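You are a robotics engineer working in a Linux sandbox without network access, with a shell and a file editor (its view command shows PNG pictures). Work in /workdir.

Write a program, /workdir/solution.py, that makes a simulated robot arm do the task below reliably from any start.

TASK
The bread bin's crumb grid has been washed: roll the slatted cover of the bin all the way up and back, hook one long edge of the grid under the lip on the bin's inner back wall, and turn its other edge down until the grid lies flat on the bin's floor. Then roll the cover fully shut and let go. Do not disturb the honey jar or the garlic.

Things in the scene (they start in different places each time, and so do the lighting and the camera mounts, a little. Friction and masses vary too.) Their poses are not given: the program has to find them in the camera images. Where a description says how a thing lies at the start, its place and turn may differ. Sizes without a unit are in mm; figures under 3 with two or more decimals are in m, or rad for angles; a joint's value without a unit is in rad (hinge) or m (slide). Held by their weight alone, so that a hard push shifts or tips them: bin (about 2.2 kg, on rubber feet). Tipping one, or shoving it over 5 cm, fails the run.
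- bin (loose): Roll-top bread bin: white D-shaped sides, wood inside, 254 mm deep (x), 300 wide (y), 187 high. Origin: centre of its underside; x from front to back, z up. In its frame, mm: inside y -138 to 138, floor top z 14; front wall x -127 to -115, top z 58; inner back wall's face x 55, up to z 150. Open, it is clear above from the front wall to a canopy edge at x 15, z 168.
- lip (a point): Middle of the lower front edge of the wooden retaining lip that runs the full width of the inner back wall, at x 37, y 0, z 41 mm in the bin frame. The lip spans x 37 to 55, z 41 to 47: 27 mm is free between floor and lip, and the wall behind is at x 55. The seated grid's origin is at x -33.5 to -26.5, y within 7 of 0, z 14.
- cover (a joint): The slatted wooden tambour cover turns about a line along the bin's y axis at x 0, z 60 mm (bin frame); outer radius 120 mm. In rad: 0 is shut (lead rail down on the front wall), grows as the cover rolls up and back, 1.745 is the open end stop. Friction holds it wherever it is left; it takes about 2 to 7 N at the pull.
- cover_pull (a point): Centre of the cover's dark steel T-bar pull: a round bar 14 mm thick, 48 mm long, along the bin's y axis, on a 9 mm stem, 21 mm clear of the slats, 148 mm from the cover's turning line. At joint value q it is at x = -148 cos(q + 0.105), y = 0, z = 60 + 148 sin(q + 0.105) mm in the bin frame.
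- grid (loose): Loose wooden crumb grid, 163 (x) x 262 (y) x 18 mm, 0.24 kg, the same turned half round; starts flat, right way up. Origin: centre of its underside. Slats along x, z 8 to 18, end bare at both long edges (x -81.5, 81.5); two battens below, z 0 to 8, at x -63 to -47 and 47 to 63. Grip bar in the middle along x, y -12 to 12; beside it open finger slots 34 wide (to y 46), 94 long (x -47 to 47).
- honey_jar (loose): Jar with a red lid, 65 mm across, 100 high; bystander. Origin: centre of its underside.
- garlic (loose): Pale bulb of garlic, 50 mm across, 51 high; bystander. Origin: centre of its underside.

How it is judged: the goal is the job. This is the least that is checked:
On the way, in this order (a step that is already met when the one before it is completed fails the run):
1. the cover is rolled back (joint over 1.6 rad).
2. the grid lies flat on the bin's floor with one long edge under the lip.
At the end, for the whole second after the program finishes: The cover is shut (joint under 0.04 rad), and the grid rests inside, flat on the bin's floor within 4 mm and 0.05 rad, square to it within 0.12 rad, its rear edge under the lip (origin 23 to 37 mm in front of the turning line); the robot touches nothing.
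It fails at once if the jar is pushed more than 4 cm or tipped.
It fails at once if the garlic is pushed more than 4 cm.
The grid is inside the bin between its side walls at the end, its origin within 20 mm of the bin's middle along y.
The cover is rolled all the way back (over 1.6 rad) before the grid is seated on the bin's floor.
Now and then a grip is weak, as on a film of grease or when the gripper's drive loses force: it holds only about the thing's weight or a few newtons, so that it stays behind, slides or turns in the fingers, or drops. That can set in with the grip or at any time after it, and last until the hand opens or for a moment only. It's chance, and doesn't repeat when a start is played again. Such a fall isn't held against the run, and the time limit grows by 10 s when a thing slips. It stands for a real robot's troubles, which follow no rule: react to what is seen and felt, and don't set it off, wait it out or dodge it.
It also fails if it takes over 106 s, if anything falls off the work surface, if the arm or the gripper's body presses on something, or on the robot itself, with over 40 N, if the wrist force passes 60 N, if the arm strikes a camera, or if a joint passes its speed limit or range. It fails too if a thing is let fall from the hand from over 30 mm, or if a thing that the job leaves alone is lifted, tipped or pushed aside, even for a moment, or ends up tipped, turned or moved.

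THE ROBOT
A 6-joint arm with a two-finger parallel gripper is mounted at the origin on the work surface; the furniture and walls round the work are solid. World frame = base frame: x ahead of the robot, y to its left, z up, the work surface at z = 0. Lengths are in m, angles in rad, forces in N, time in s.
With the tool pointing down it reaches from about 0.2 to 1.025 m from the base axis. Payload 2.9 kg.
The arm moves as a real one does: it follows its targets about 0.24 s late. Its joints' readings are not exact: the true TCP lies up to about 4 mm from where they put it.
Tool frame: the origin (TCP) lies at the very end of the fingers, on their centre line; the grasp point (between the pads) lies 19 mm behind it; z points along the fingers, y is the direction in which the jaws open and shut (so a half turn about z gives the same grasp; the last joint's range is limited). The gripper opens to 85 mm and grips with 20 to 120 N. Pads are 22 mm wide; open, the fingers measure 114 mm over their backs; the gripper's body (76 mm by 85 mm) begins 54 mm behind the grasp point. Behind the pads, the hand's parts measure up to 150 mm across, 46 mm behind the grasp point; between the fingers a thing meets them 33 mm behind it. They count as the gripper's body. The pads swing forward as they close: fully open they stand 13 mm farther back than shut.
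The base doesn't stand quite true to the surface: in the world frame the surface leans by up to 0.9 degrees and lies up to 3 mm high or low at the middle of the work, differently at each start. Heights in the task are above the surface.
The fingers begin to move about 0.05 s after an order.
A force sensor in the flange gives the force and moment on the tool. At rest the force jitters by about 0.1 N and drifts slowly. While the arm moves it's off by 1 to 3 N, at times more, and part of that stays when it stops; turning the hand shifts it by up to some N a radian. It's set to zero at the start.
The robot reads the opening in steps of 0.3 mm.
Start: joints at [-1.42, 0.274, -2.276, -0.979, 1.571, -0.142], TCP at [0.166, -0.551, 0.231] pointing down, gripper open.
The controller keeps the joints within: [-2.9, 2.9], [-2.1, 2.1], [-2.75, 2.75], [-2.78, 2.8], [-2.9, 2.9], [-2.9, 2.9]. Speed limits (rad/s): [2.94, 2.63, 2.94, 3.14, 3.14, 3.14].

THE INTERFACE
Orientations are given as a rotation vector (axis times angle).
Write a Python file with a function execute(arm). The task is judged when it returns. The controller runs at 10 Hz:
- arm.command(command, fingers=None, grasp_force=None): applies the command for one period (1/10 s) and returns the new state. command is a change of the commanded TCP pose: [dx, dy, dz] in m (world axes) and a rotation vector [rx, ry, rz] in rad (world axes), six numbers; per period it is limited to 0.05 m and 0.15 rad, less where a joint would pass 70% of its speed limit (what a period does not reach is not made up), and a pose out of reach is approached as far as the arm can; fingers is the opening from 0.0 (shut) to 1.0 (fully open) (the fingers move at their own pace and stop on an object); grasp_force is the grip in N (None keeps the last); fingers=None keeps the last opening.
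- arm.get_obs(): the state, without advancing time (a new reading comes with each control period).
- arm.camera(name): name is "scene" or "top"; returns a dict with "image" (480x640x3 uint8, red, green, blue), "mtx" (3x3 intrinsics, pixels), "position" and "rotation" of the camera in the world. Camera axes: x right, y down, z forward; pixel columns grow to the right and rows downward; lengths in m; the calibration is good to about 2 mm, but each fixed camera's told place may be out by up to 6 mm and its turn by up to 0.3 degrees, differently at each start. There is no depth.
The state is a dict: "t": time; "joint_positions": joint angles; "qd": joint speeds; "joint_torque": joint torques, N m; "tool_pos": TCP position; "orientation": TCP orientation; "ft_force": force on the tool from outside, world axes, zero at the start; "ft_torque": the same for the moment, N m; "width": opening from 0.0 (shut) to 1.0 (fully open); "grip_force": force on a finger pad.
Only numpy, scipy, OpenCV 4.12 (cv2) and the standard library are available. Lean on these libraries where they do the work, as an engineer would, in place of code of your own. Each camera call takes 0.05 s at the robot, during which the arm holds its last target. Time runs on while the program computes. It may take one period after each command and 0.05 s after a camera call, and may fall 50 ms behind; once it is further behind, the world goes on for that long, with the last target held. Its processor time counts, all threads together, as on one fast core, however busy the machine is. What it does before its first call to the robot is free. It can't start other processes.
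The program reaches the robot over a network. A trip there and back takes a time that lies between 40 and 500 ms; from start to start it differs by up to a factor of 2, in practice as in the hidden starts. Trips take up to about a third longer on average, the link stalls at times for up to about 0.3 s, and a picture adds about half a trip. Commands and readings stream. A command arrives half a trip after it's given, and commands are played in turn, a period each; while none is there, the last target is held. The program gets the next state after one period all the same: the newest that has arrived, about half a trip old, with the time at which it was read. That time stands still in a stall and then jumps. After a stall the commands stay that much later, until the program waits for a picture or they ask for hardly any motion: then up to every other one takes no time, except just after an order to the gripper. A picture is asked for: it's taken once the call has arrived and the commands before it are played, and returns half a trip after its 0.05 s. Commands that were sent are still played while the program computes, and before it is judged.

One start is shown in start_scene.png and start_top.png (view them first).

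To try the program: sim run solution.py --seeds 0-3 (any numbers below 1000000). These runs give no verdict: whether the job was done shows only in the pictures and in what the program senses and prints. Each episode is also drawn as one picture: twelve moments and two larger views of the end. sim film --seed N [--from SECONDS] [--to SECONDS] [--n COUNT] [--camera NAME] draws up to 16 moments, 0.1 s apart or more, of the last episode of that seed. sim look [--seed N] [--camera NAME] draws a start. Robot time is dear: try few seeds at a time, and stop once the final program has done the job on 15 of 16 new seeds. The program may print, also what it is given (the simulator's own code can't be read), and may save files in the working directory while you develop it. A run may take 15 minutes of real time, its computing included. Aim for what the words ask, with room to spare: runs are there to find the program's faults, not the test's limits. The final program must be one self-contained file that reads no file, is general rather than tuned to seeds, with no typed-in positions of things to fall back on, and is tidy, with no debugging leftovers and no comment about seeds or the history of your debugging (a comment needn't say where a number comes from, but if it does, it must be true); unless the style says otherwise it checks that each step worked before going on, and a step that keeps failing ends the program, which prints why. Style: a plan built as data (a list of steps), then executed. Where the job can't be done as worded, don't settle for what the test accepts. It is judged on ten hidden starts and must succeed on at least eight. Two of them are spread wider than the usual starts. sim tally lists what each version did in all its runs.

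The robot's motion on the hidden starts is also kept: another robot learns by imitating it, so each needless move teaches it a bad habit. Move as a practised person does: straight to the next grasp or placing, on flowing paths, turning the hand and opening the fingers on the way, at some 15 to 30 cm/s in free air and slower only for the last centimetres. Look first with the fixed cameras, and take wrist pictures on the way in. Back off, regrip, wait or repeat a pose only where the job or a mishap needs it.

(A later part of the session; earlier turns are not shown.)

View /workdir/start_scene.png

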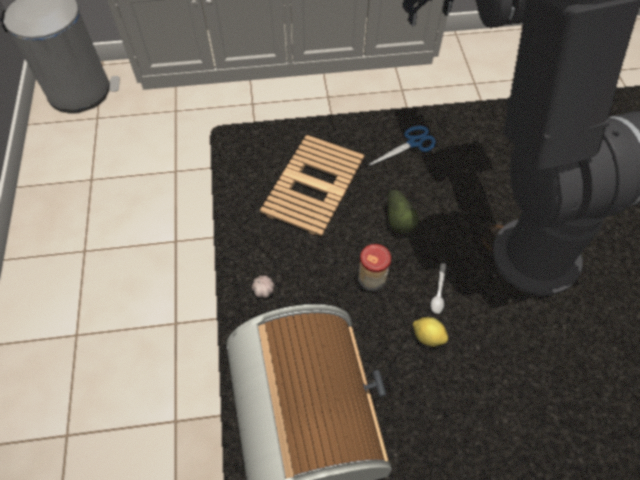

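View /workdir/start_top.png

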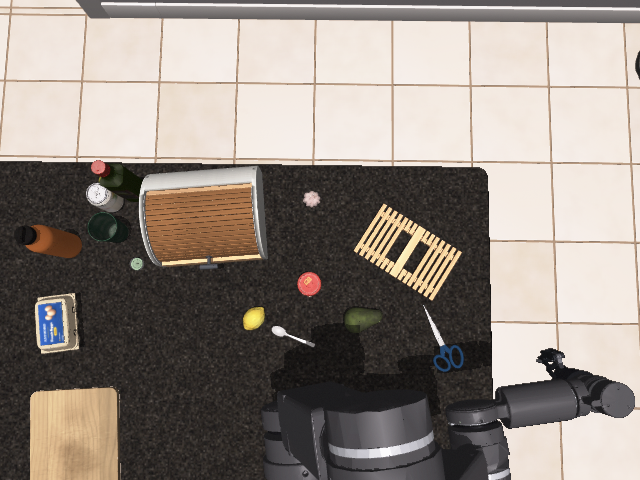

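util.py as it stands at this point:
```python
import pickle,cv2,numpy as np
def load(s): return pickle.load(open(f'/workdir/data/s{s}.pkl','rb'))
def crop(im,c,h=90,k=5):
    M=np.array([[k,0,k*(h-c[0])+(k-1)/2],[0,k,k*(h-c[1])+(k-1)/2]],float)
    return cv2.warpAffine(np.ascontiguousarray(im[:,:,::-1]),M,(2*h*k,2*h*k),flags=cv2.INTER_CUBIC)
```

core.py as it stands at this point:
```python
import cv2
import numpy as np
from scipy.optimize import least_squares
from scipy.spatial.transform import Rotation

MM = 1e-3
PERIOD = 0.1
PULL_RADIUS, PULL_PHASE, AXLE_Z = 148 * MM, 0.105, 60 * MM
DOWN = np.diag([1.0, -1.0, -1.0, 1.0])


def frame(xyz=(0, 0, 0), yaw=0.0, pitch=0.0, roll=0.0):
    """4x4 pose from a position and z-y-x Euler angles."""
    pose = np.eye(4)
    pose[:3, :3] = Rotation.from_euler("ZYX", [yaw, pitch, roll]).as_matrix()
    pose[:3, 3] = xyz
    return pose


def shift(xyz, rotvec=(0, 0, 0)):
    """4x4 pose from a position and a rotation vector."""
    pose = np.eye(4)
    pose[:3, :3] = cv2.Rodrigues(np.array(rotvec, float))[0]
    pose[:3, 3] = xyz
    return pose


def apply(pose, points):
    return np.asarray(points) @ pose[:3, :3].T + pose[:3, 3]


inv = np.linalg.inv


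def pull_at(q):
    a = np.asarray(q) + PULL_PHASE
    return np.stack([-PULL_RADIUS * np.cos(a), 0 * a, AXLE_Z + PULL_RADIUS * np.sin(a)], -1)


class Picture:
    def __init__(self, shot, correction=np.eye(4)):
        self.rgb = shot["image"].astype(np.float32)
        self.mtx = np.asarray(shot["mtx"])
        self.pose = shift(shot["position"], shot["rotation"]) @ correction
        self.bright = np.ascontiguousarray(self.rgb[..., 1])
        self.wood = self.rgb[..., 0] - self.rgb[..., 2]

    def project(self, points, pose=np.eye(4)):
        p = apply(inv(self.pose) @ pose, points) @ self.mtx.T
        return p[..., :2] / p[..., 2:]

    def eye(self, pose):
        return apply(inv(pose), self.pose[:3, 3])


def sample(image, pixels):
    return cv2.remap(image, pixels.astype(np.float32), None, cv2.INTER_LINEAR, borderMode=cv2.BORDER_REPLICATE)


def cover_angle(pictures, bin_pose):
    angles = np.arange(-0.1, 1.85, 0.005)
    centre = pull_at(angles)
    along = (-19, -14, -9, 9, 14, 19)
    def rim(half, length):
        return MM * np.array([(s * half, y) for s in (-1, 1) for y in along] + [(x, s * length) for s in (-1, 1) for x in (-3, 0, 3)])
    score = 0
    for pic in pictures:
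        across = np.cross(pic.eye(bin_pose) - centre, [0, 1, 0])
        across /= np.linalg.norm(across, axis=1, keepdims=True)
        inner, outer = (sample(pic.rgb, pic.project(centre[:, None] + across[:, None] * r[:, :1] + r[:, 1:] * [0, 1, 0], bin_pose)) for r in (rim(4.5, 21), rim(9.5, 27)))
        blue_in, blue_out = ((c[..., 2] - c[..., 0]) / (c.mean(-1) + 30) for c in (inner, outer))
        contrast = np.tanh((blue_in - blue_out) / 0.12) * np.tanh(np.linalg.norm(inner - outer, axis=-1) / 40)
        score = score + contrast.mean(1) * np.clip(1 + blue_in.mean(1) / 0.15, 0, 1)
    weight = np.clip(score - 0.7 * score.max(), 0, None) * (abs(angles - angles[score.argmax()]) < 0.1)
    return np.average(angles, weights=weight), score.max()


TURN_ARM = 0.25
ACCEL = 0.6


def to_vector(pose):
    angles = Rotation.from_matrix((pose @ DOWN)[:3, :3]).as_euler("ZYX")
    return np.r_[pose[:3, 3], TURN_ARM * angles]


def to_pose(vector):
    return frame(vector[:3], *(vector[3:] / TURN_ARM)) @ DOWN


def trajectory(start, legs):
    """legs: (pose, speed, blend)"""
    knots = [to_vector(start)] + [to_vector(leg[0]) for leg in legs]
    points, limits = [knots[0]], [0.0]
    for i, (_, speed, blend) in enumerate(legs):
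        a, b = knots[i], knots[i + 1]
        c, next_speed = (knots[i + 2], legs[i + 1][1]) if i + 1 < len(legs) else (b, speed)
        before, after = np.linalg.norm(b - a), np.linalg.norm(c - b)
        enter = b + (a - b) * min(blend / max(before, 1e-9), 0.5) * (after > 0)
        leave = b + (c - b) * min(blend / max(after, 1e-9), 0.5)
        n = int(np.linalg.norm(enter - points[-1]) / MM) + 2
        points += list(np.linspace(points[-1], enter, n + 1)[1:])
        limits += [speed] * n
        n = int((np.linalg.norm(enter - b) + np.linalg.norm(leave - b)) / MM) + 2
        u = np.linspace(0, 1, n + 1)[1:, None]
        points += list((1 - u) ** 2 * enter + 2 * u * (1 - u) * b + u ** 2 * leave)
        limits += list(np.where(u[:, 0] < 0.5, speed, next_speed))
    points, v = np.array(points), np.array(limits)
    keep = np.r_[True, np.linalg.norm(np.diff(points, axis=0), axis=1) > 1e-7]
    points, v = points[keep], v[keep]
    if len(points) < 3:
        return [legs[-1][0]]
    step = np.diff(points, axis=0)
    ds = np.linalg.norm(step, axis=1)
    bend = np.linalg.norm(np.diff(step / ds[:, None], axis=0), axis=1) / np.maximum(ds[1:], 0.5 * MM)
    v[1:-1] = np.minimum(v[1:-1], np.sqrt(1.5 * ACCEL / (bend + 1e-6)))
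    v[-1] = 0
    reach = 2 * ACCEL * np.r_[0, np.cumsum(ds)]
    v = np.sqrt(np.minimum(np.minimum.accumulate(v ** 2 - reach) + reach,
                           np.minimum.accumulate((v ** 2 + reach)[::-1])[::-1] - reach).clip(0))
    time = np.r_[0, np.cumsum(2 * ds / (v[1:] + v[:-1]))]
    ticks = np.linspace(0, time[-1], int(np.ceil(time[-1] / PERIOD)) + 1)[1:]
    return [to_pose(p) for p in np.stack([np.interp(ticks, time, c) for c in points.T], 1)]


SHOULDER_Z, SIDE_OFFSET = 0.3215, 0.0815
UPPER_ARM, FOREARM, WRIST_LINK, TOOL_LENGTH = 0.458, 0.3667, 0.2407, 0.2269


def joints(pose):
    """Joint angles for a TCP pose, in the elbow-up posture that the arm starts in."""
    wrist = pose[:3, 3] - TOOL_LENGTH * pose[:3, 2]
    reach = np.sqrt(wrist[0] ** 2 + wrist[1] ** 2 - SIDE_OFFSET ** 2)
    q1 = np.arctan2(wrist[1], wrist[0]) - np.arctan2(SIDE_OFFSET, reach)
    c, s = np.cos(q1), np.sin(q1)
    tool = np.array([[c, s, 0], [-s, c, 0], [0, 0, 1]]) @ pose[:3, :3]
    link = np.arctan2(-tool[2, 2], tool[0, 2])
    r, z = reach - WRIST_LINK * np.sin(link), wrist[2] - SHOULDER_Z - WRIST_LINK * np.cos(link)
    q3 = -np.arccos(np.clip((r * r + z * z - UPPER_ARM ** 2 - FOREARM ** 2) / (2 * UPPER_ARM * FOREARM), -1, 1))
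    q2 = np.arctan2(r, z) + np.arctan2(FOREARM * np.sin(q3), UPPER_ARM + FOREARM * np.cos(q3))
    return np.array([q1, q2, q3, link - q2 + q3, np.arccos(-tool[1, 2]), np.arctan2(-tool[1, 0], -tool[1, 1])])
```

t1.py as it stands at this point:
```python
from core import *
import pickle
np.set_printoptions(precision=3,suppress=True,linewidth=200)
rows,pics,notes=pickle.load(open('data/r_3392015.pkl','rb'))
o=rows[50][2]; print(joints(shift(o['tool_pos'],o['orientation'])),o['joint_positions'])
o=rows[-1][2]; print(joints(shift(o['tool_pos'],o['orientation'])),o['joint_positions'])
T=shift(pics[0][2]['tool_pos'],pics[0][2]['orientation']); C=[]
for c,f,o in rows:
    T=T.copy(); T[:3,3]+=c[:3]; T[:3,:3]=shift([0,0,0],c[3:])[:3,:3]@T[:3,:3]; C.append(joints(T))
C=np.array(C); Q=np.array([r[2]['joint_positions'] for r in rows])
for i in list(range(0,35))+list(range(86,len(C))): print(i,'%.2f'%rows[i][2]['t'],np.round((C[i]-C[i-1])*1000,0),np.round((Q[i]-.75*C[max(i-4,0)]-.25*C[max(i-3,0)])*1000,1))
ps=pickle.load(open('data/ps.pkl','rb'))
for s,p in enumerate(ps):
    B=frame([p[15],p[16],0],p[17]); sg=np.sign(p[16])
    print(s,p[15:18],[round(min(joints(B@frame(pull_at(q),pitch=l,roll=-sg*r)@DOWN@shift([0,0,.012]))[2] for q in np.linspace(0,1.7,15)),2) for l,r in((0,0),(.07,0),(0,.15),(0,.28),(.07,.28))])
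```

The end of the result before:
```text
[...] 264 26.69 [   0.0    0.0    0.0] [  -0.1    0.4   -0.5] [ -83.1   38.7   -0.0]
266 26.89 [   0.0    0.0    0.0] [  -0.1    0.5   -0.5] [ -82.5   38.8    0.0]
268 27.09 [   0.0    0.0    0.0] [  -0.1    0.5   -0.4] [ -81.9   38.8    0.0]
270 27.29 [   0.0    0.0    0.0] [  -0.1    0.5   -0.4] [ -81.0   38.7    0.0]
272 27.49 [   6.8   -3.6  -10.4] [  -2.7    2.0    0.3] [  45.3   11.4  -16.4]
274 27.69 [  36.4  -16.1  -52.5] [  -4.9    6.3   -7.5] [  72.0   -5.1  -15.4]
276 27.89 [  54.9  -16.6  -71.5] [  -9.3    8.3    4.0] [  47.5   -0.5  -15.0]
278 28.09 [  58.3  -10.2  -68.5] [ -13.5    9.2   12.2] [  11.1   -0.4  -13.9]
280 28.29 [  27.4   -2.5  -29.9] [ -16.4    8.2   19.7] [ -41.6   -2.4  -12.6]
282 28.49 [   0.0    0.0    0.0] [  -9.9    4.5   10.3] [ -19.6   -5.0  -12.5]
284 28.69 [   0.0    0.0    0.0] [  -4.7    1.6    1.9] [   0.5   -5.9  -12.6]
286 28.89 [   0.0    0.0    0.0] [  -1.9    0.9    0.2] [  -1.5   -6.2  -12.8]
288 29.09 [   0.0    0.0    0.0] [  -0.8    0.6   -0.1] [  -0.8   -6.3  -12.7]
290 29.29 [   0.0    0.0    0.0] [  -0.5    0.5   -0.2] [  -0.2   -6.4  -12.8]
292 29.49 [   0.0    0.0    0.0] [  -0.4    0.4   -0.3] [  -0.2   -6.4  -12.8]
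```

```bash
cd /workdir; cat > part_geo.py <<'E'
"""Open the bread bin, hook the crumb grid under its lip, lay it flat and shut the bin again.

Both fixed cameras are fitted to edge models of the bin and the grid. The job is the list PLAN at
the end of the file: each step acts, then checks its result, and names the step to go back to.
"""
from collections import namedtuple

import cv2
import numpy as np
from numpy.linalg import inv, norm
from scipy.optimize import least_squares
from scipy.spatial.transform import Rotation

MM = 1e-3

# ---------------------------------------------------------------------------- geometry

DOWN = np.diag([1.0, -1.0, -1.0, 1.0])      # the tool pointing down, jaws along y
AXLE_Z, PULL_RADIUS, PULL_PHASE = 60 * MM, 148 * MM, 0.105
COVER_OPEN = 1.745
SLATS = 52.25 + 18.125 * np.arange(5)       # mm from the grid's middle to its long slats
SLAT_WIDTH = 12.5                           # mm

SHOULDER_Z, SIDE_OFFSET = 0.3215, 0.0815
UPPER_ARM, FOREARM, WRIST_LINK, TOOL_LENGTH = 0.458, 0.3667, 0.2407, 0.2269


def frame(xyz=(0, 0, 0), yaw=0.0, pitch=0.0, roll=0.0):
    """4x4 pose from a position and z-y-x Euler angles."""
    pose = np.eye(4)
    pose[:3, :3] = Rotation.from_euler("ZYX", [yaw, pitch, roll]).as_matrix()
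    pose[:3, 3] = xyz
    return pose


def shift(xyz, rotvec=(0, 0, 0)):
    """4x4 pose from a position and a rotation vector."""
    pose = np.eye(4)
    pose[:3, :3] = cv2.Rodrigues(np.array(rotvec, float))[0]
    pose[:3, 3] = xyz
    return pose


def euler(pose):
    return Rotation.from_matrix(pose[:3, :3]).as_euler("ZYX")


def apply(pose, points):
    return np.asarray(points) @ pose[:3, :3].T + pose[:3, 3]


def raised(pose, height):
    return shift([0, 0, height]) @ pose


def pull_at(angle):
    """Centre of the T-bar in the bin's frame at a cover angle."""
    a = np.asarray(angle) + PULL_PHASE
    return np.stack([-PULL_RADIUS * np.cos(a), 0 * a, AXLE_Z + PULL_RADIUS * np.sin(a)], -1)


def joints(pose):
    """Joint angles for a TCP pose, in the elbow-up posture that the arm starts in."""
    wrist = pose[:3, 3] - TOOL_LENGTH * pose[:3, 2]
    reach = np.sqrt(wrist[0] ** 2 + wrist[1] ** 2 - SIDE_OFFSET ** 2)
    q1 = np.arctan2(wrist[1], wrist[0]) - np.arctan2(SIDE_OFFSET, reach)
    tool = (shift([0, 0, 0], [0, 0, -q1]) @ pose)[:3, :3]
    link = np.arctan2(-tool[2, 2], tool[0, 2])
    r, z = reach - WRIST_LINK * np.sin(link), wrist[2] - SHOULDER_Z - WRIST_LINK * np.cos(link)
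    cosine = (r * r + z * z - UPPER_ARM ** 2 - FOREARM ** 2) / (2 * UPPER_ARM * FOREARM)
    q3 = -np.arccos(np.clip(cosine, -1, 1))
    q2 = np.arctan2(r, z) + np.arctan2(FOREARM * np.sin(q3), UPPER_ARM + FOREARM * np.cos(q3))
    return np.array([q1, q2, q3, link - q2 + q3,
                     np.arccos(-tool[1, 2]), np.arctan2(-tool[1, 0], -tool[1, 1])])


E
cat > part_vis.py <<'E'
# ---------------------------------------------------------------------------- vision

BRIGHT, WOODEN = 0, 1                       # the picture channel that falls across an edge
X, Y, Z = np.eye(3)


class Picture:
    """One camera image, with the camera's told pose times a correction."""

    def __init__(self, shot, correction=np.eye(4)):
        self.rgb = shot["image"].astype(np.float32)
        self.mtx = np.asarray(shot["mtx"])
        self.view = inv(shift(shot["position"], shot["rotation"]) @ correction)
        self.channels = self.rgb[..., 1].copy(), self.rgb[..., 0] - self.rgb[..., 2]

    def project(self, points, pose=np.eye(4)):
        p = apply(self.view @ pose, points) @ self.mtx.T
        return p[..., :2] / p[..., 2:]

    def eye(self, pose):
        """The camera's place in a thing's frame."""
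        return inv(self.view @ pose)[:3, 3]


def sample(image, pixels):
    return cv2.remap(image, pixels.astype(np.float32), None, cv2.INTER_LINEAR)


def edge(points, along, outward, channel):
    """Edge samples as rows: place, direction along, direction in which the channel falls, channel."""
    ones = np.ones((len(points), 1))
    return np.hstack([np.asarray(points) * MM, along * ones, outward * ones, channel * ones])


def line(start, end, count, outward, channel):
    along = np.subtract(end, start)
    return edge(np.linspace(start, end, count), along / norm(along), outward, channel)


def arc(radius, y, first, last, count, flare, channel):
    """An edge round the cover's turning line, falling away from the bin's middle."""
    a = np.linspace(first, last, count)[:, None]
    radial = Z * np.sin(a) - X * np.cos(a)
    return edge(radius * radial + [0, y, AXLE_Z / MM], X * np.sin(a) + Z * np.cos(a),
                np.sign(y) * Y + flare * radial, channel)


def body_edges(eye):
    """The edges of the bin's body that show from `eye`; sizes in mm."""
    x, y, z = eye / MM
    horizon = min(np.arctan2(z - 60, -x) + np.arccos(127 / np.hypot(x, z - 60)), np.pi)
    back_x, back_z = -127 * np.cos(horizon), 60 + 127 * np.sin(horizon)
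    edges = [line([back_x, -135, back_z], [back_x, 135, back_z], 24, X, BRIGHT),
             line([56, -125, 172], [56, 125, 172], 16, X, WOODEN)]
    for side in (-1, 1):
        edges.append(line([-127, 40 * side, 58], [-127, 125 * side, 58], 10, -X, BRIGHT))
        if y * side > 170:
            edges.append(line([-115, 150 * side, 4.5], [115, 150 * side, 4.5], 24, side * Y - Z, BRIGHT))
        elif y * side < 130:
            rim = arc(127, 150 * side, 0.4, 2.7, 30, 1, BRIGHT)
            sight = eye - rim[:, :3]
            edges.append(rim[np.sum(sight * (rim[:, 6:9] - side * Y), 1) > 0.4 * norm(sight, axis=1)])
    return np.vstack(edges)


def bin_edges(eye):
    """The body's edges and the two ends of the nearly shut cover."""
    x, y, z = eye / MM
    edges = [body_edges(eye)]
    for side in (-1, 1):
        slant = (y * side - 138) / (z - 180)
        if slant > 0.5:
            edges.append(arc(127, 138 * side, 0.7, 1.75, 20, 0, WOODEN))
        elif slant > 0:
            edges.append(arc(124, 135.5 * side, 0.7, 1.75, 20, 0, WOODEN))
        else:
            edges.append(arc(119.2, 135.5 * side, 0.7, 1.75, 20, 1, WOODEN))
    return np.vstack(edges)


def grid_outline(eye):
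    """The edges of the grid's top face that cannot be taken for one another; sizes in mm."""
    edges = []
    for side in (-1, 1):
        for y, falls in ((12, 1), (46, -1), (131, 1)):
            edges.append(line([-38, y * side, 18], [38, y * side, 18], 6, falls * side * Y, BRIGHT))
        ends = [[81.5 * side, y, 18] for y in np.r_[-5, 5, SLATS, -SLATS]]
        edges.append(edge(ends, Y, side * X, BRIGHT))
    return np.vstack(edges)


def grid_edges(eye):
    """The grid's outline and the gaps between its slats."""
    gaps = [(y + SLAT_WIDTH / 2, 1) for y in SLATS[:-1]] + [(y - SLAT_WIDTH / 2, -1) for y in SLATS[1:]]
    return np.vstack([grid_outline(eye)] +
                     [line([-38, y * side, 18], [38, y * side, 18], 4, falls * side * Y, BRIGHT)
                      for y, falls in gaps for side in (-1, 1)])


def find_edges(picture, pose, model, reach):
    """Search `reach` pixels across each model edge: the points found, their pixels and normals."""
    edges = model(picture.eye(pose))
    points = edges[:, :3]
    pixels = picture.project(points, pose)
    along = picture.project(points + MM * edges[:, 3:6], pose) - pixels
    along /= norm(along, axis=1, keepdims=True)
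    normals = along[:, ::-1] * [-1, 1]
    normals *= np.sign(np.sum((picture.project(points + MM * edges[:, 6:9], pose) - pixels) * normals, 1))[:, None]
    steps = np.arange(-reach - 1, reach + 1.01, 0.25)
    profiles = 0
    for aside in (-1.5, -0.5, 0.5, 1.5):
        taps = (pixels + aside * along)[:, None] + steps[:, None] * normals[:, None]
        profiles += np.where(edges[:, 9:] == BRIGHT, *(sample(c, taps) for c in picture.channels)) / 4
    fall = cv2.GaussianBlur(profiles[:, :-4] - profiles[:, 4:], (0, 1), 1.5)
    best = fall[:, 1:-1].argmax(1) + 1
    a, b, c = (fall[np.arange(len(best)), best + k] for k in (-1, 0, 1))
    offset = steps[best + 2] + 0.25 * np.clip(0.5 * (a - c) / (a - 2 * b + c - 1e-6), -1, 1)
    height, width = picture.rgb.shape[:2]
    found = (b > 8) & (abs(offset) < reach) & np.all((pixels > 3) & (pixels < [width - 4, height - 4]), 1)
    return points[found], (pixels + offset[:, None] * normals)[found], normals[found]


def adjust(sights, poses, spread, reaches, start=None):
    """Fit parameters, with a zero-mean prior of the given spread, to the pictures.

    `sights` lists (picture, edge model) and `poses(parameters)` gives the model's pose for each.
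    Returns the parameters and the number of edge points that agree with them in each sight.
    """
    spread = np.asarray(spread)
    units = np.zeros(len(spread)) if start is None else start / spread
    for reach in reaches:
        found = [find_edges(picture, pose, model, reach)
                 for (picture, model), pose in zip(sights, poses(units * spread))]

        def misses(units):
            return [np.sum((picture.project(points, pose) - pixels) * normals, 1)
                    for (picture, _), pose, (points, pixels, normals) in zip(sights, poses(units * spread), found)]

        def residuals(units):
            miss = np.concatenate(misses(units)) / (reach / 5)
            return np.r_[0.6 * miss / (1 + miss ** 2 / 2) ** 0.35, units]

        units = least_squares(residuals, units, method="lm", max_nfev=3 * (len(units) + 1)).x
    return units * spread, [int(np.sum(abs(miss) < 0.6)) for miss in misses(units)]


def match_outline(picture, image, height, template, yaws):
    """Best (x, y, yaw) for a template in the plan view of a horizontal plane ahead of the robot."""
    cell = 6 * MM
    xs, ys = np.arange(0.15, 1.0, cell), np.arange(-0.7, 0.7, cell)
    plane = np.stack(np.broadcast_arrays(xs, ys[:, None], height), -1)
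    plan = sample(cv2.GaussianBlur(image, (0, 0), 1.0), picture.project(plane))
    u, v = np.meshgrid(*[cell * np.arange(-35, 36)] * 2)
    matches = []
    for yaw in yaws:
        c, s = np.cos(yaw) / MM, np.sin(yaw) / MM
        kernel = sum(weight * area / area.sum() for weight, area in template(c * u + s * v, c * v - s * u))
        _, score, _, (i, j) = cv2.minMaxLoc(cv2.filter2D(plan, -1, kernel))
        matches.append((score, xs[i], ys[j], yaw))
    return np.array(max(matches)[1:])


def spot_bin(top):
    def template(x, y):
        wood = (abs(x + 37) < 97) & (abs(y) < 138)
        return (1, wood), (-1, (abs(x + 37) < 117) & (abs(y) < 158) & ~wood)

    return match_outline(top, top.channels[WOODEN].clip(0, 120), 0.14, template, np.arange(-0.8, 0.81, 0.08))


def spot_grid(top, bin_pose):
    def template(x, y):
        body = (abs(x) < 81.5) & (abs(y) < 131)
        slots = (abs(x) < 47) & (abs(abs(y) - 29) < 17)
        return (1, body & ~slots), (-0.6, slots), (-0.5, (abs(x) < 100) & (abs(y) < 150) & ~body)

    wood = top.channels[WOODEN].clip(0, 120)
    box = MM * np.array([[x, y, z] for x in (-127, 127) for y in (-150, 150) for z in (0, 150)])
    cv2.fillConvexPoly(wood, cv2.convexHull(top.project(box, bin_pose).astype(np.int32)), 15)
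    return match_outline(top, wood, 18 * MM, template, np.arange(-np.pi / 2, np.pi / 2, np.pi / 30))


def cover_angle(pictures, bin_pose):
    """The cover's angle, from where its blue-grey T-bar stands out, or None if it does not show."""
    angles = np.arange(-0.1, 1.85, 0.005)
    centres = pull_at(angles)

    def colours(picture, radius, half_length):
        ring = MM * np.array([(s * radius, y) for s in (-1, 1) for y in (-19, -14, -9, 9, 14, 19)] +
                             [(r, s * half_length) for s in (-1, 1) for r in (-3, 0, 3)])
        across = np.cross(picture.eye(bin_pose) - centres, Y)
        across /= norm(across, axis=1, keepdims=True)
        points = centres[:, None] + across[:, None] * ring[:, :1] + ring[:, 1:] * Y
        return sample(picture.rgb, picture.project(points, bin_pose))

    score = 0
    for picture in pictures:
        inner, outer = colours(picture, 4.5, 21), colours(picture, 9.5, 27)
        blue_in, blue_out = ((c[..., 2] - c[..., 0]) / (c.mean(-1) + 30) for c in (inner, outer))
        contrast = np.tanh((blue_in - blue_out) / 0.12) * np.tanh(norm(inner - outer, axis=-1) / 40)
        score += contrast.mean(1) * np.clip(1 + blue_in.mean(1) / 0.15, 0, 1)
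    if score.max() < 0.25:
        return None
    peak = abs(angles - angles[score.argmax()]) < 0.1
    return np.average(angles, weights=peak * (score - 0.7 * score.max()).clip(0))


def survey(shots):
    """Fit the cameras' errors, the surface, the bin and the grid together.

    Returns the cameras' corrections, the surface's frame, the two poses and the edge support.
    """
    pictures = [Picture(shot) for shot in shots]
    bin_place = spot_bin(pictures[0])
    grid_place = spot_grid(pictures[0], frame([*bin_place[:2], 0], bin_place[2]))
    middle = np.r_[(bin_place + grid_place)[:2] / 2, 0]
    cameras = [(inv(picture.view), picture.view) for picture in pictures]

    def unpack(p):
        surface = shift(middle + p[12] * Z, [*p[13:15], 0]) @ shift(-middle)
        things = [surface @ shift([x, y, 0], yaw * Z) for x, y, yaw in (bin_place + p[15:18], grid_place + p[18:])]
        return [shift(p[0:3], p[3:6]), shift(p[6:9], p[9:12])], surface, things

    def poses(p):
        errors, _, things = unpack(p)
        return [pose @ error @ view @ thing for (pose, view), error in zip(cameras, errors) for thing in things]

    spread = np.r_[([3 * MM] * 3 + [0.0025] * 3) * 2, 2 * MM, 0.008, 0.008, [0.05, 0.05, 0.3] * 2]
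    p = None
    for grid_model, reaches in ((grid_outline, (7, 4)), (grid_edges, (2, 1.5))):
        sights = [(picture, model) for picture in pictures for model in (bin_edges, grid_model)]
        p, support = adjust(sights, poses, spread, reaches, p)
    errors, surface, (bin_pose, grid_pose) = unpack(p)
    return [inv(error) for error in errors], surface, bin_pose, grid_pose, support


E
cat > t4.py <<'E'
exec(open('part_geo.py').read()+open('part_vis.py').read())
from util import load
import pickle,time
cv2.setNumThreads(1)
np.set_printoptions(precision=1,suppress=True,linewidth=200)
ps=pickle.load(open('data/ps.pkl','rb'))
for s in range(24):
    d=load(s); t=time.process_time(); cor,S,B,G,sup=survey([d['top'],d['scene']]); t=time.process_time()-t
    q=cover_angle([Picture(d[n],c) for n,c in zip(('top','scene'),cor)],B); p=ps[s]
    ref=lambda j:np.r_[p[15+3*j:17+3*j],p[12]+p[13]*(p[15+3*j]-.5)+p[14]*p[16+3*j],p[17+3*j]]
    print(s,'%.2f'%t,sup,(np.r_[B[:3,3],euler(B)[0]]-ref(0))*1000,(np.r_[G[:3,3],euler(G)[0]]-ref(1))*1000,'%.3f'%q)
E
OMP_NUM_THREADS=1 python3 t4.py
```

```text
0 0.31 [151, 124, 124, 113] [ 0.5  0.4 -0.6  0.3] [ 0.2 -0.1 -1.2  0.1] 0.367
1 0.41 [123, 124, 101, 107] [ 0.  -0.3 -0.  -0.5] [ 0.6  0.2 -0.5  0.7] 0.029
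2 0.29 [150, 124, 147, 111] [ 0.4  0.3 -0.7  0.2] [ 0.5 -0.2 -1.2 -0.3] 0.265
3 0.28 [126, 124, 128, 124] [ 0.5 -0.3 -0.7 -0.2] [ 0.3  0.1 -0.8 -0. ] 0.044
4 0.33 [151, 124, 149, 124] [-0.2  0.1 -0.3 -0.2] [ 0.3 -0.  -0.4  0.1] 0.223
5 0.30 [137, 124, 137, 124] [ 0.3  0.2 -0.1 -0.1] [0.5 0.4 0.1 0. ] 0.390
6 0.27 [151, 124, 149, 115] [ 0.1  0.  -0.2  0.1] [ 0.  -0.1 -0.5 -0.6] 0.052
7 0.25 [119, 124, 124, 121] [ 0.5  0.2 -0.9  0.1] [ 0.3  0.5 -0.9  0.1] 0.193
8 0.28 [148, 124, 135, 118] [ 0.   0.1 -0.7  0.4] [-0.1 -0.2 -0.7 -0.3] 0.182
9 0.29 [126, 124, 108, 124] [-0.1 -0.6 -0.5 -0.6] [ 0.2 -0.1 -1.  -0.4] 0.192
10 0.29 [150, 124, 125, 124] [ 0.4  0.7 -0.1  0.6] [ 0.1  0.  -1.   0. ] 0.376
11 0.35 [150, 124, 139, 96] [ 0.3  0.2 -0.7  0.5] [ 1.  -0.3 -0.7  0.7] 0.261
12 0.21 [126, 124, 126, 124] [ 0.6  0.3 -0.8 -0. ] [ 0.8  0.2 -0.5  0.6] 0.334
13 0.27 [126, 124, 133, 86] [ 0.  -0.2 -0.3 -0.4] [ 0.1  0.2 -0.3  0.2] 0.393
14 0.32 [143, 124, 98, 124] [ 0.2 -0.3 -0.4 -0.3] [ 0.5  0.2 -0.6  0.4] 0.233
15 0.37 [150, 124, 131, 123] [ 0.1  0.7 -0.7 -0.4] [ 0.5  0.4 -1.4  0. ] 0.375
16 0.28 [128, 124, 126, 124] [ 0.3  0.3 -0.4  0.1] [ 0.3  0.6 -0.5  0.3] 0.308
17 0.36 [127, 124, 147, 107] [ 0.4  0.3 -0.9  0.4] [ 0.6 -0.4 -1.  -0.3] 0.026
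18 0.27 [132, 124, 119, 124] [ 0.6  0.2 -0.8 -0.2] [ 0.3  0.4 -0.6 -0.2] 0.053
19 0.27 [131, 124, 131, 124] [ 0.6  0.  -0.4 -0.5] [ 0.9  0.5 -0.4  0.3] 0.360
20 0.29 [121, 124, 110, 123] [ 0.5  0.1 -0.6 -0.5] [ 0.2  0.5 -0.6 -0. ] 0.161
21 0.32 [149, 124, 149, 124] [ 0.1 -0.  -0.2  0.2] [ 0.  -0.2 -0.4 -0.2] 0.270
22 0.36 [144, 124, 108, 124] [ 0.3 -0.6 -0.3 -0.2] [ 0.4 -0.3 -0.6 -0.1] 0.223
23 0.33 [148, 124, 147, 86] [ 0.7 -0.1 -0.7  0.4] [ 0.1 -0.6 -0.7  0. ] 0.193
```

```bash
cd /workdir; cat > part_mot.py <<'E'
# ---------------------------------------------------------------------------- motion

PERIOD = 0.1
FAST, BRISK, SLOW = 0.28, 0.12, 0.05        # m/s
ACCELERATION = 0.6                          # m/s^2
TURN_LEVER = 0.28                           # m of path that one radian of turn counts as
ELBOW_PLANNED, ELBOW_LIMIT = -2.71, -2.745
JOINT_STEP = 0.16                           # rad per period, below where the controller cuts a move short
FULL_OPENING = 85 * MM

# One stretch of a path: its end, its speed, how far its end may be rounded, the opening to take on it.
Leg = namedtuple("Leg", "pose speed blend opening", defaults=(0.0, None))


def to_vector(pose):
    return np.r_[pose[:3, 3], TURN_LEVER * euler(pose @ DOWN)]


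def to_pose(vector):
    return frame(vector[:3], *(vector[3:] / TURN_LEVER)) @ DOWN


def trajectory(start, legs):
    """One (pose, opening) per period along the legs, with rounded corners and limited acceleration."""
    knots = [to_vector(start)] + [to_vector(leg.pose) for leg in legs]
    points, owners = [knots[0]], [0]
    for i, leg in enumerate(legs):
        a, b, c = knots[i], knots[i + 1], knots[min(i + 2, len(legs))]
        blend = leg.blend if i + 1 < len(legs) else 0
        enter, leave = (b + (p - b) * min(blend / (norm(p - b) + 1e-9), 0.5) for p in (a, c))
        straight = np.linspace(points[-1], enter, int(norm(enter - points[-1]) / MM) + 4)[1:]
        u = np.linspace(0, 1, int((norm(enter - b) + norm(leave - b)) / MM) + 4)[1:, None]
        points += [*straight, *((1 - u) ** 2 * enter + 2 * u * (1 - u) * b + u ** 2 * leave)]
        owners += [i] * len(straight) + [min(i + (v > 0.5), len(legs) - 1) for v in u[:, 0]]
    moving = np.r_[True, norm(np.diff(points, axis=0), axis=1) > 1e-7]
    points, owners = np.array(points)[moving], np.array(owners)[moving]
    if len(points) < 3:
        return [(legs[-1].pose, legs[-1].opening)]

    steps = np.diff(points, axis=0)
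    lengths = norm(steps, axis=1)
    bends = norm(np.diff(steps / lengths[:, None], axis=0), axis=1) / np.maximum(lengths[1:], 0.5 * MM)
    limit = np.array([leg.speed for leg in legs])[owners] ** 2
    limit = np.r_[0, np.minimum(limit[1:-1], 1.5 * ACCELERATION / (bends + 1e-6)), 0]
    gain = 2 * ACCELERATION * np.r_[0, np.cumsum(lengths)]
    speed = np.sqrt(np.minimum(np.minimum.accumulate(limit - gain) + gain,
                               np.minimum.accumulate((limit + gain)[::-1])[::-1] - gain).clip(0))
    times = np.r_[0, np.cumsum(2 * lengths / (speed[1:] + speed[:-1]))]
    ticks = np.linspace(0, times[-1], int(np.ceil(times[-1] / PERIOD)) + 1)[1:]
    path = np.stack([np.interp(ticks, times, column) for column in points.T], 1)
    return [(to_pose(p), legs[i].opening) for p, i in zip(path, owners[np.searchsorted(times, ticks)])]


def unfolded(pose, elbow):
    """The pose, moved away from the base as far as the elbow needs."""
    outward = shift(MM * np.r_[pose[:2, 3], 0] / norm(pose[:2, 3]))
    while joints(pose)[2] < elbow:
        pose = outward @ pose
    return pose


def crossing(start, end, blend, opening=None):
    """Legs for a fast move to `end`: straight, or bowed out where that passes too near the base."""
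    line_poses = [to_pose(v) for v in np.linspace(to_vector(start), to_vector(end), 6)[1:-1]]
    if all(joints(pose)[2] > ELBOW_PLANNED for pose in line_poses):
        line_poses = []
    return [Leg(unfolded(pose, ELBOW_PLANNED + 0.03), FAST, 1.0, opening) for pose in line_poses] + \
           [Leg(end, FAST, blend, opening)]


class Robot:
    """Streams absolute poses to the arm, in steps that its controller never has to cut short."""

    def __init__(self, arm):
        self.arm = arm
        self.state = arm.get_obs()
        self.target = self.pose
        self.opening = FULL_OPENING

    @property
    def pose(self):
        return shift(self.state["tool_pos"], self.state["orientation"])

    @property
    def force(self):
        return np.asarray(self.state["ft_force"])

    @property
    def width(self):
        return self.state["width"] * FULL_OPENING

    def send(self, pose, opening=None, grip=None):
        pose = unfolded(pose, ELBOW_LIMIT)
        periods = int(abs(joints(pose) - joints(self.target)).max() / JOINT_STEP) + 1
        turn = Rotation.from_matrix(pose[:3, :3] @ self.target[:3, :3].T).as_rotvec()
        change = np.r_[pose[:3, 3] - self.target[:3, 3], turn] / periods
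        fingers = None
        if opening not in (None, self.opening):
            self.opening, fingers = opening, opening / FULL_OPENING
        for _ in range(periods):
            self.state = self.arm.command(change, fingers, grip)
        self.target = pose

    def move(self, legs, stop=lambda: False):
        """Follow the legs; False if `stop` ended the move early."""
        for pose, opening in trajectory(self.target, legs):
            self.send(pose, opening)
            if stop():
                return False
        return True

    def hold(self, done, periods):
        """Keep the target until `done`, for at most so many periods."""
        for _ in range(periods):
            if done():
                return True
            self.send(self.target)
        return done()

    def arrive(self, within):
        """Let the arm catch up with its target."""
        return self.hold(lambda: norm(self.pose[:3, 3] - self.target[:3, 3]) < within, 8)

    def grip(self, force):
        self.send(self.target, 0.0, force)
        self.hold(lambda: self.state["grip_force"] > 0.4 * force or self.width < 5 * MM, 15)

    def release(self, opening):
        self.send(self.target, opening)
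        self.hold(lambda: self.state["grip_force"] < 2, 8)

    def shoot(self):
        """Shots from both cameras, the top one first."""
        shots = [self.arm.camera(name) for name in ("top", "scene")]
        self.state = self.arm.get_obs()
        return shots


E
cat > exp3.py <<'E'
def execute(arm):
    r=Robot(arm); shots=r.shoot(); cor,S,B,G,sup=survey(shots)
    look=lambda:[Picture(s,c) for s,c in zip(r.shoot(),cor)]
    q0=cover_angle([Picture(s,c) for s,c in zip(shots,cor)],B)
    def note(s): arm.notes.append((len(arm.rows),s)); print(s,round(r.state['t'],1),np.round(r.force,1),round(r.width*1000,1))
    sg=np.sign(B[1,3])
    for roll in np.arange(0,.5,.02):
        hand=lambda q:B@frame(pull_at(q),roll=-sg*roll)@DOWN@shift([0,0,.013])
        if min(joints(hand(q))[2] for q in np.linspace(0,1,6))>ELBOW_PLANNED: break
    print('q0',q0,'roll',roll,B[:3,3],euler(B))
    def binfit(p):
        x,n=adjust([(k,body_edges) for k in p],lambda x:[B@shift([x[0],x[1],0],x[2]*Z)]*2,[.005,.005,.02],(3,1.5)); print('bin moved',np.round(x*1000,1),n,'q',cover_angle(p,B@shift([x[0],x[1],0],x[2]*Z))); return B@shift([x[0],x[1],0],x[2]*Z)
    A=hand(q0); A[2,3]=.24
    r.move(crossing(r.target,unfolded(A,ELBOW_PLANNED),.1,.070)+[Leg(raised(hand(q0),.02),.2,.01),Leg(hand(q0),.06)])
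    r.arrive(.003); note('at pull'); r.grip(20); note('gripped')
    r.move([Leg(hand(q),.1,.02) for q in np.linspace(q0,1.67,16)[1:]]+[Leg(hand(1.76),.015)]); r.hold(lambda:0,4); note('stop')
    r.release(.062); note('released')
    H=frame([-.012,0,.0075],pitch=-.2)@DOWN
    GH=G@H; A=GH.copy(); A[2,3]=.24; U=raised(r.target,.06)
    r.move([Leg(U,FAST,.03)]+crossing(U,A,.12,.044)+[Leg(raised(GH,.025),.2,.01),Leg(GH,.05)]); r.arrive(.002); note('at grid'); r.grip(40); note('gripped')
    B=binfit(look())
    def g(x,z,th): return B@frame([x*MM,0,z*MM],pitch=th)@frame([-.0815,0,-.018])@H
    A=GH.copy(); A[2,3]=.22
    r.move([Leg(A,FAST,.12)]+crossing(A,g(-10,215,.2),0)); r.arrive(.004); note('look'); p=look(); T=r.pose
    G0=T@inv(H)
    x,n=adjust([(k,grid_outline) for k in p],lambda x:[G0@shift(x[:3],x[3:])]*2,[.005]*3+[.01,.05,.01],(5,3))
    x,n=adjust([(k,grid_edges) for k in p],lambda x:[G0@shift(x[:3],x[3:])]*2,[.005]*3+[.01,.05,.01],(2,1.5),x)
    print('in hand',np.round(x*1000,1),n); binfit(p); H=inv(G0@shift(x[:3],x[3:]))@T
    f0=r.force; big=lambda:norm(r.force-f0)>14
    if not r.move([Leg(g(2,150,.34),.15,.03),Leg(g(26,55,.38),.15,.02),Leg(g(29,32,.36),.05,.008),Leg(g(52,31.5,.27),.04,.002),Leg(g(52,33.5,0),.07)],big): note('bump'); r.hold(lambda:0,3); look(); return
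    r.arrive(.001); note('flat'); r.release(.044); note('released')
    U=r.target.copy(); U[2,3]=.225
    r.move([Leg(U,FAST,.06,.044),Leg(raised(hand(1.745),.03),.2,.02,.07),Leg(hand(1.745),.08)]); r.arrive(.003); B=binfit(look()); r.grip(20); note('gripped')
    r.move([Leg(hand(q),.1,.02) for q in np.linspace(1.745,.07,16)[1:]]+[Leg(hand(-.01),.015)]); r.hold(lambda:0,4); note('shut')
    r.release(.062); r.move([Leg(raised(r.target,.08),.2)]); binfit(look())
E
cat part_geo.py part_vis.py part_mot.py exp3.py logw.py > run_exp.py; time sim run run_exp.py --seeds 0-1
```

```text
seed 0: ran (34.03 s, 0.34 s of it while the program computed)
  peaks (forces smoothed over 0.04 s; joint_speed as a share of its limit): {'wrist_N': 47.97, 'joint_speed': 0.4}
  printed:
    q0 0.36730168809811353 roll 0.0 [0.46030251 0.29099189 0.00454632] [-0.19694882  0.00575817  0.01120211]
    at pull 5.8 [-9.5 -3.2 -0.1] 70.1
    gripped 6.2 [-12.2  -4.2   4.6] 47.2
    stop 9.6 [-13.3 -14.1   7.6] 47.2
    released 9.8 [-10.4  -3.5  -0.9] 48.5
    at grid 14.3 [-8.3 -2.  -1.4] 43.9
    gripped 14.7 [-8.2 -2.4 -2.9] 22.9
    bin moved [ 1.1  0.7 -2.6] [111, 84] q 1.68862562007907
    look 18.6 [-9.8 -3.2 -2.5] 22.9
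    in hand [  3.7   0.5   0.9  18.6 -53.6 -11.8] [66, 82]
    bin moved [0.1 0.  0.1] [89, 64] q 1.6259908512502192
    flat 23.8 [-9.3 -3.8 -4.2] 22.9
    released 24.0 [-9.8 -4.  -3.1] 24.1
    bin moved [-0.1  0.1  0. ] [76, 55] q 1.640927020154744
    gripped 27.1 [-11.1  -4.3   1.7] 46.7
    shut 31.0 [-10.4 -18.3  27.4] 46.7
    bin moved [-1.9 -1.2 -0.2] [35, 6] q 1.8282413215316462
    TAG 3223771
seed 1: stopped at 20.51 s: the arm or the gripper's body pressed on something with over 40 N (gripper body on grid_c10) (20.51 s, 0.33 s of it while the program computed)
  peaks (forces smoothed over 0.04 s; joint_speed as a share of its limit): {'wrist_N': 37.01, 'joint_speed': 0.28}
  printed:
    q0 0.028603266237552792 roll 0.0 [ 0.53402885 -0.30515105 -0.00347465] [0.1788735  0.01592886 0.0066332 ]
    at pull 4.4 [1.7 8.8 0.1] 70.1
    gripped 4.8 [-3.3 14.6 15.2] 47.2
    stop 8.8 [ 1.7 22.4 24.8] 47.0
    released 9.1 [ 1.7  9.  -0.1] 60.9
    at grid 13.9 [-1.  10.8  0.8] 43.9
    gripped 14.3 [-1.4 10.8 -0.4] 22.9
    bin moved [  7.3   3.  -11.2] [35, 41] q 1.6520989843252403
    look 18.8 [ 1.6  8.8 -2.5] 22.6
    in hand [-0.1  5.3 -4.3  8.5 13.1 28.9] [62, 82]
    bin moved [  6.2  -0.8 -35.2] [17, 17] q None
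    TAG 3392015
seed 0 drawn, picture: /workdir/pics/film_29_0.png
seed 1 drawn, picture: /workdir/pics/film_29_1.png
2 run

real	0m40.075s
user	0m0.032s
sys	0m0.007s
```

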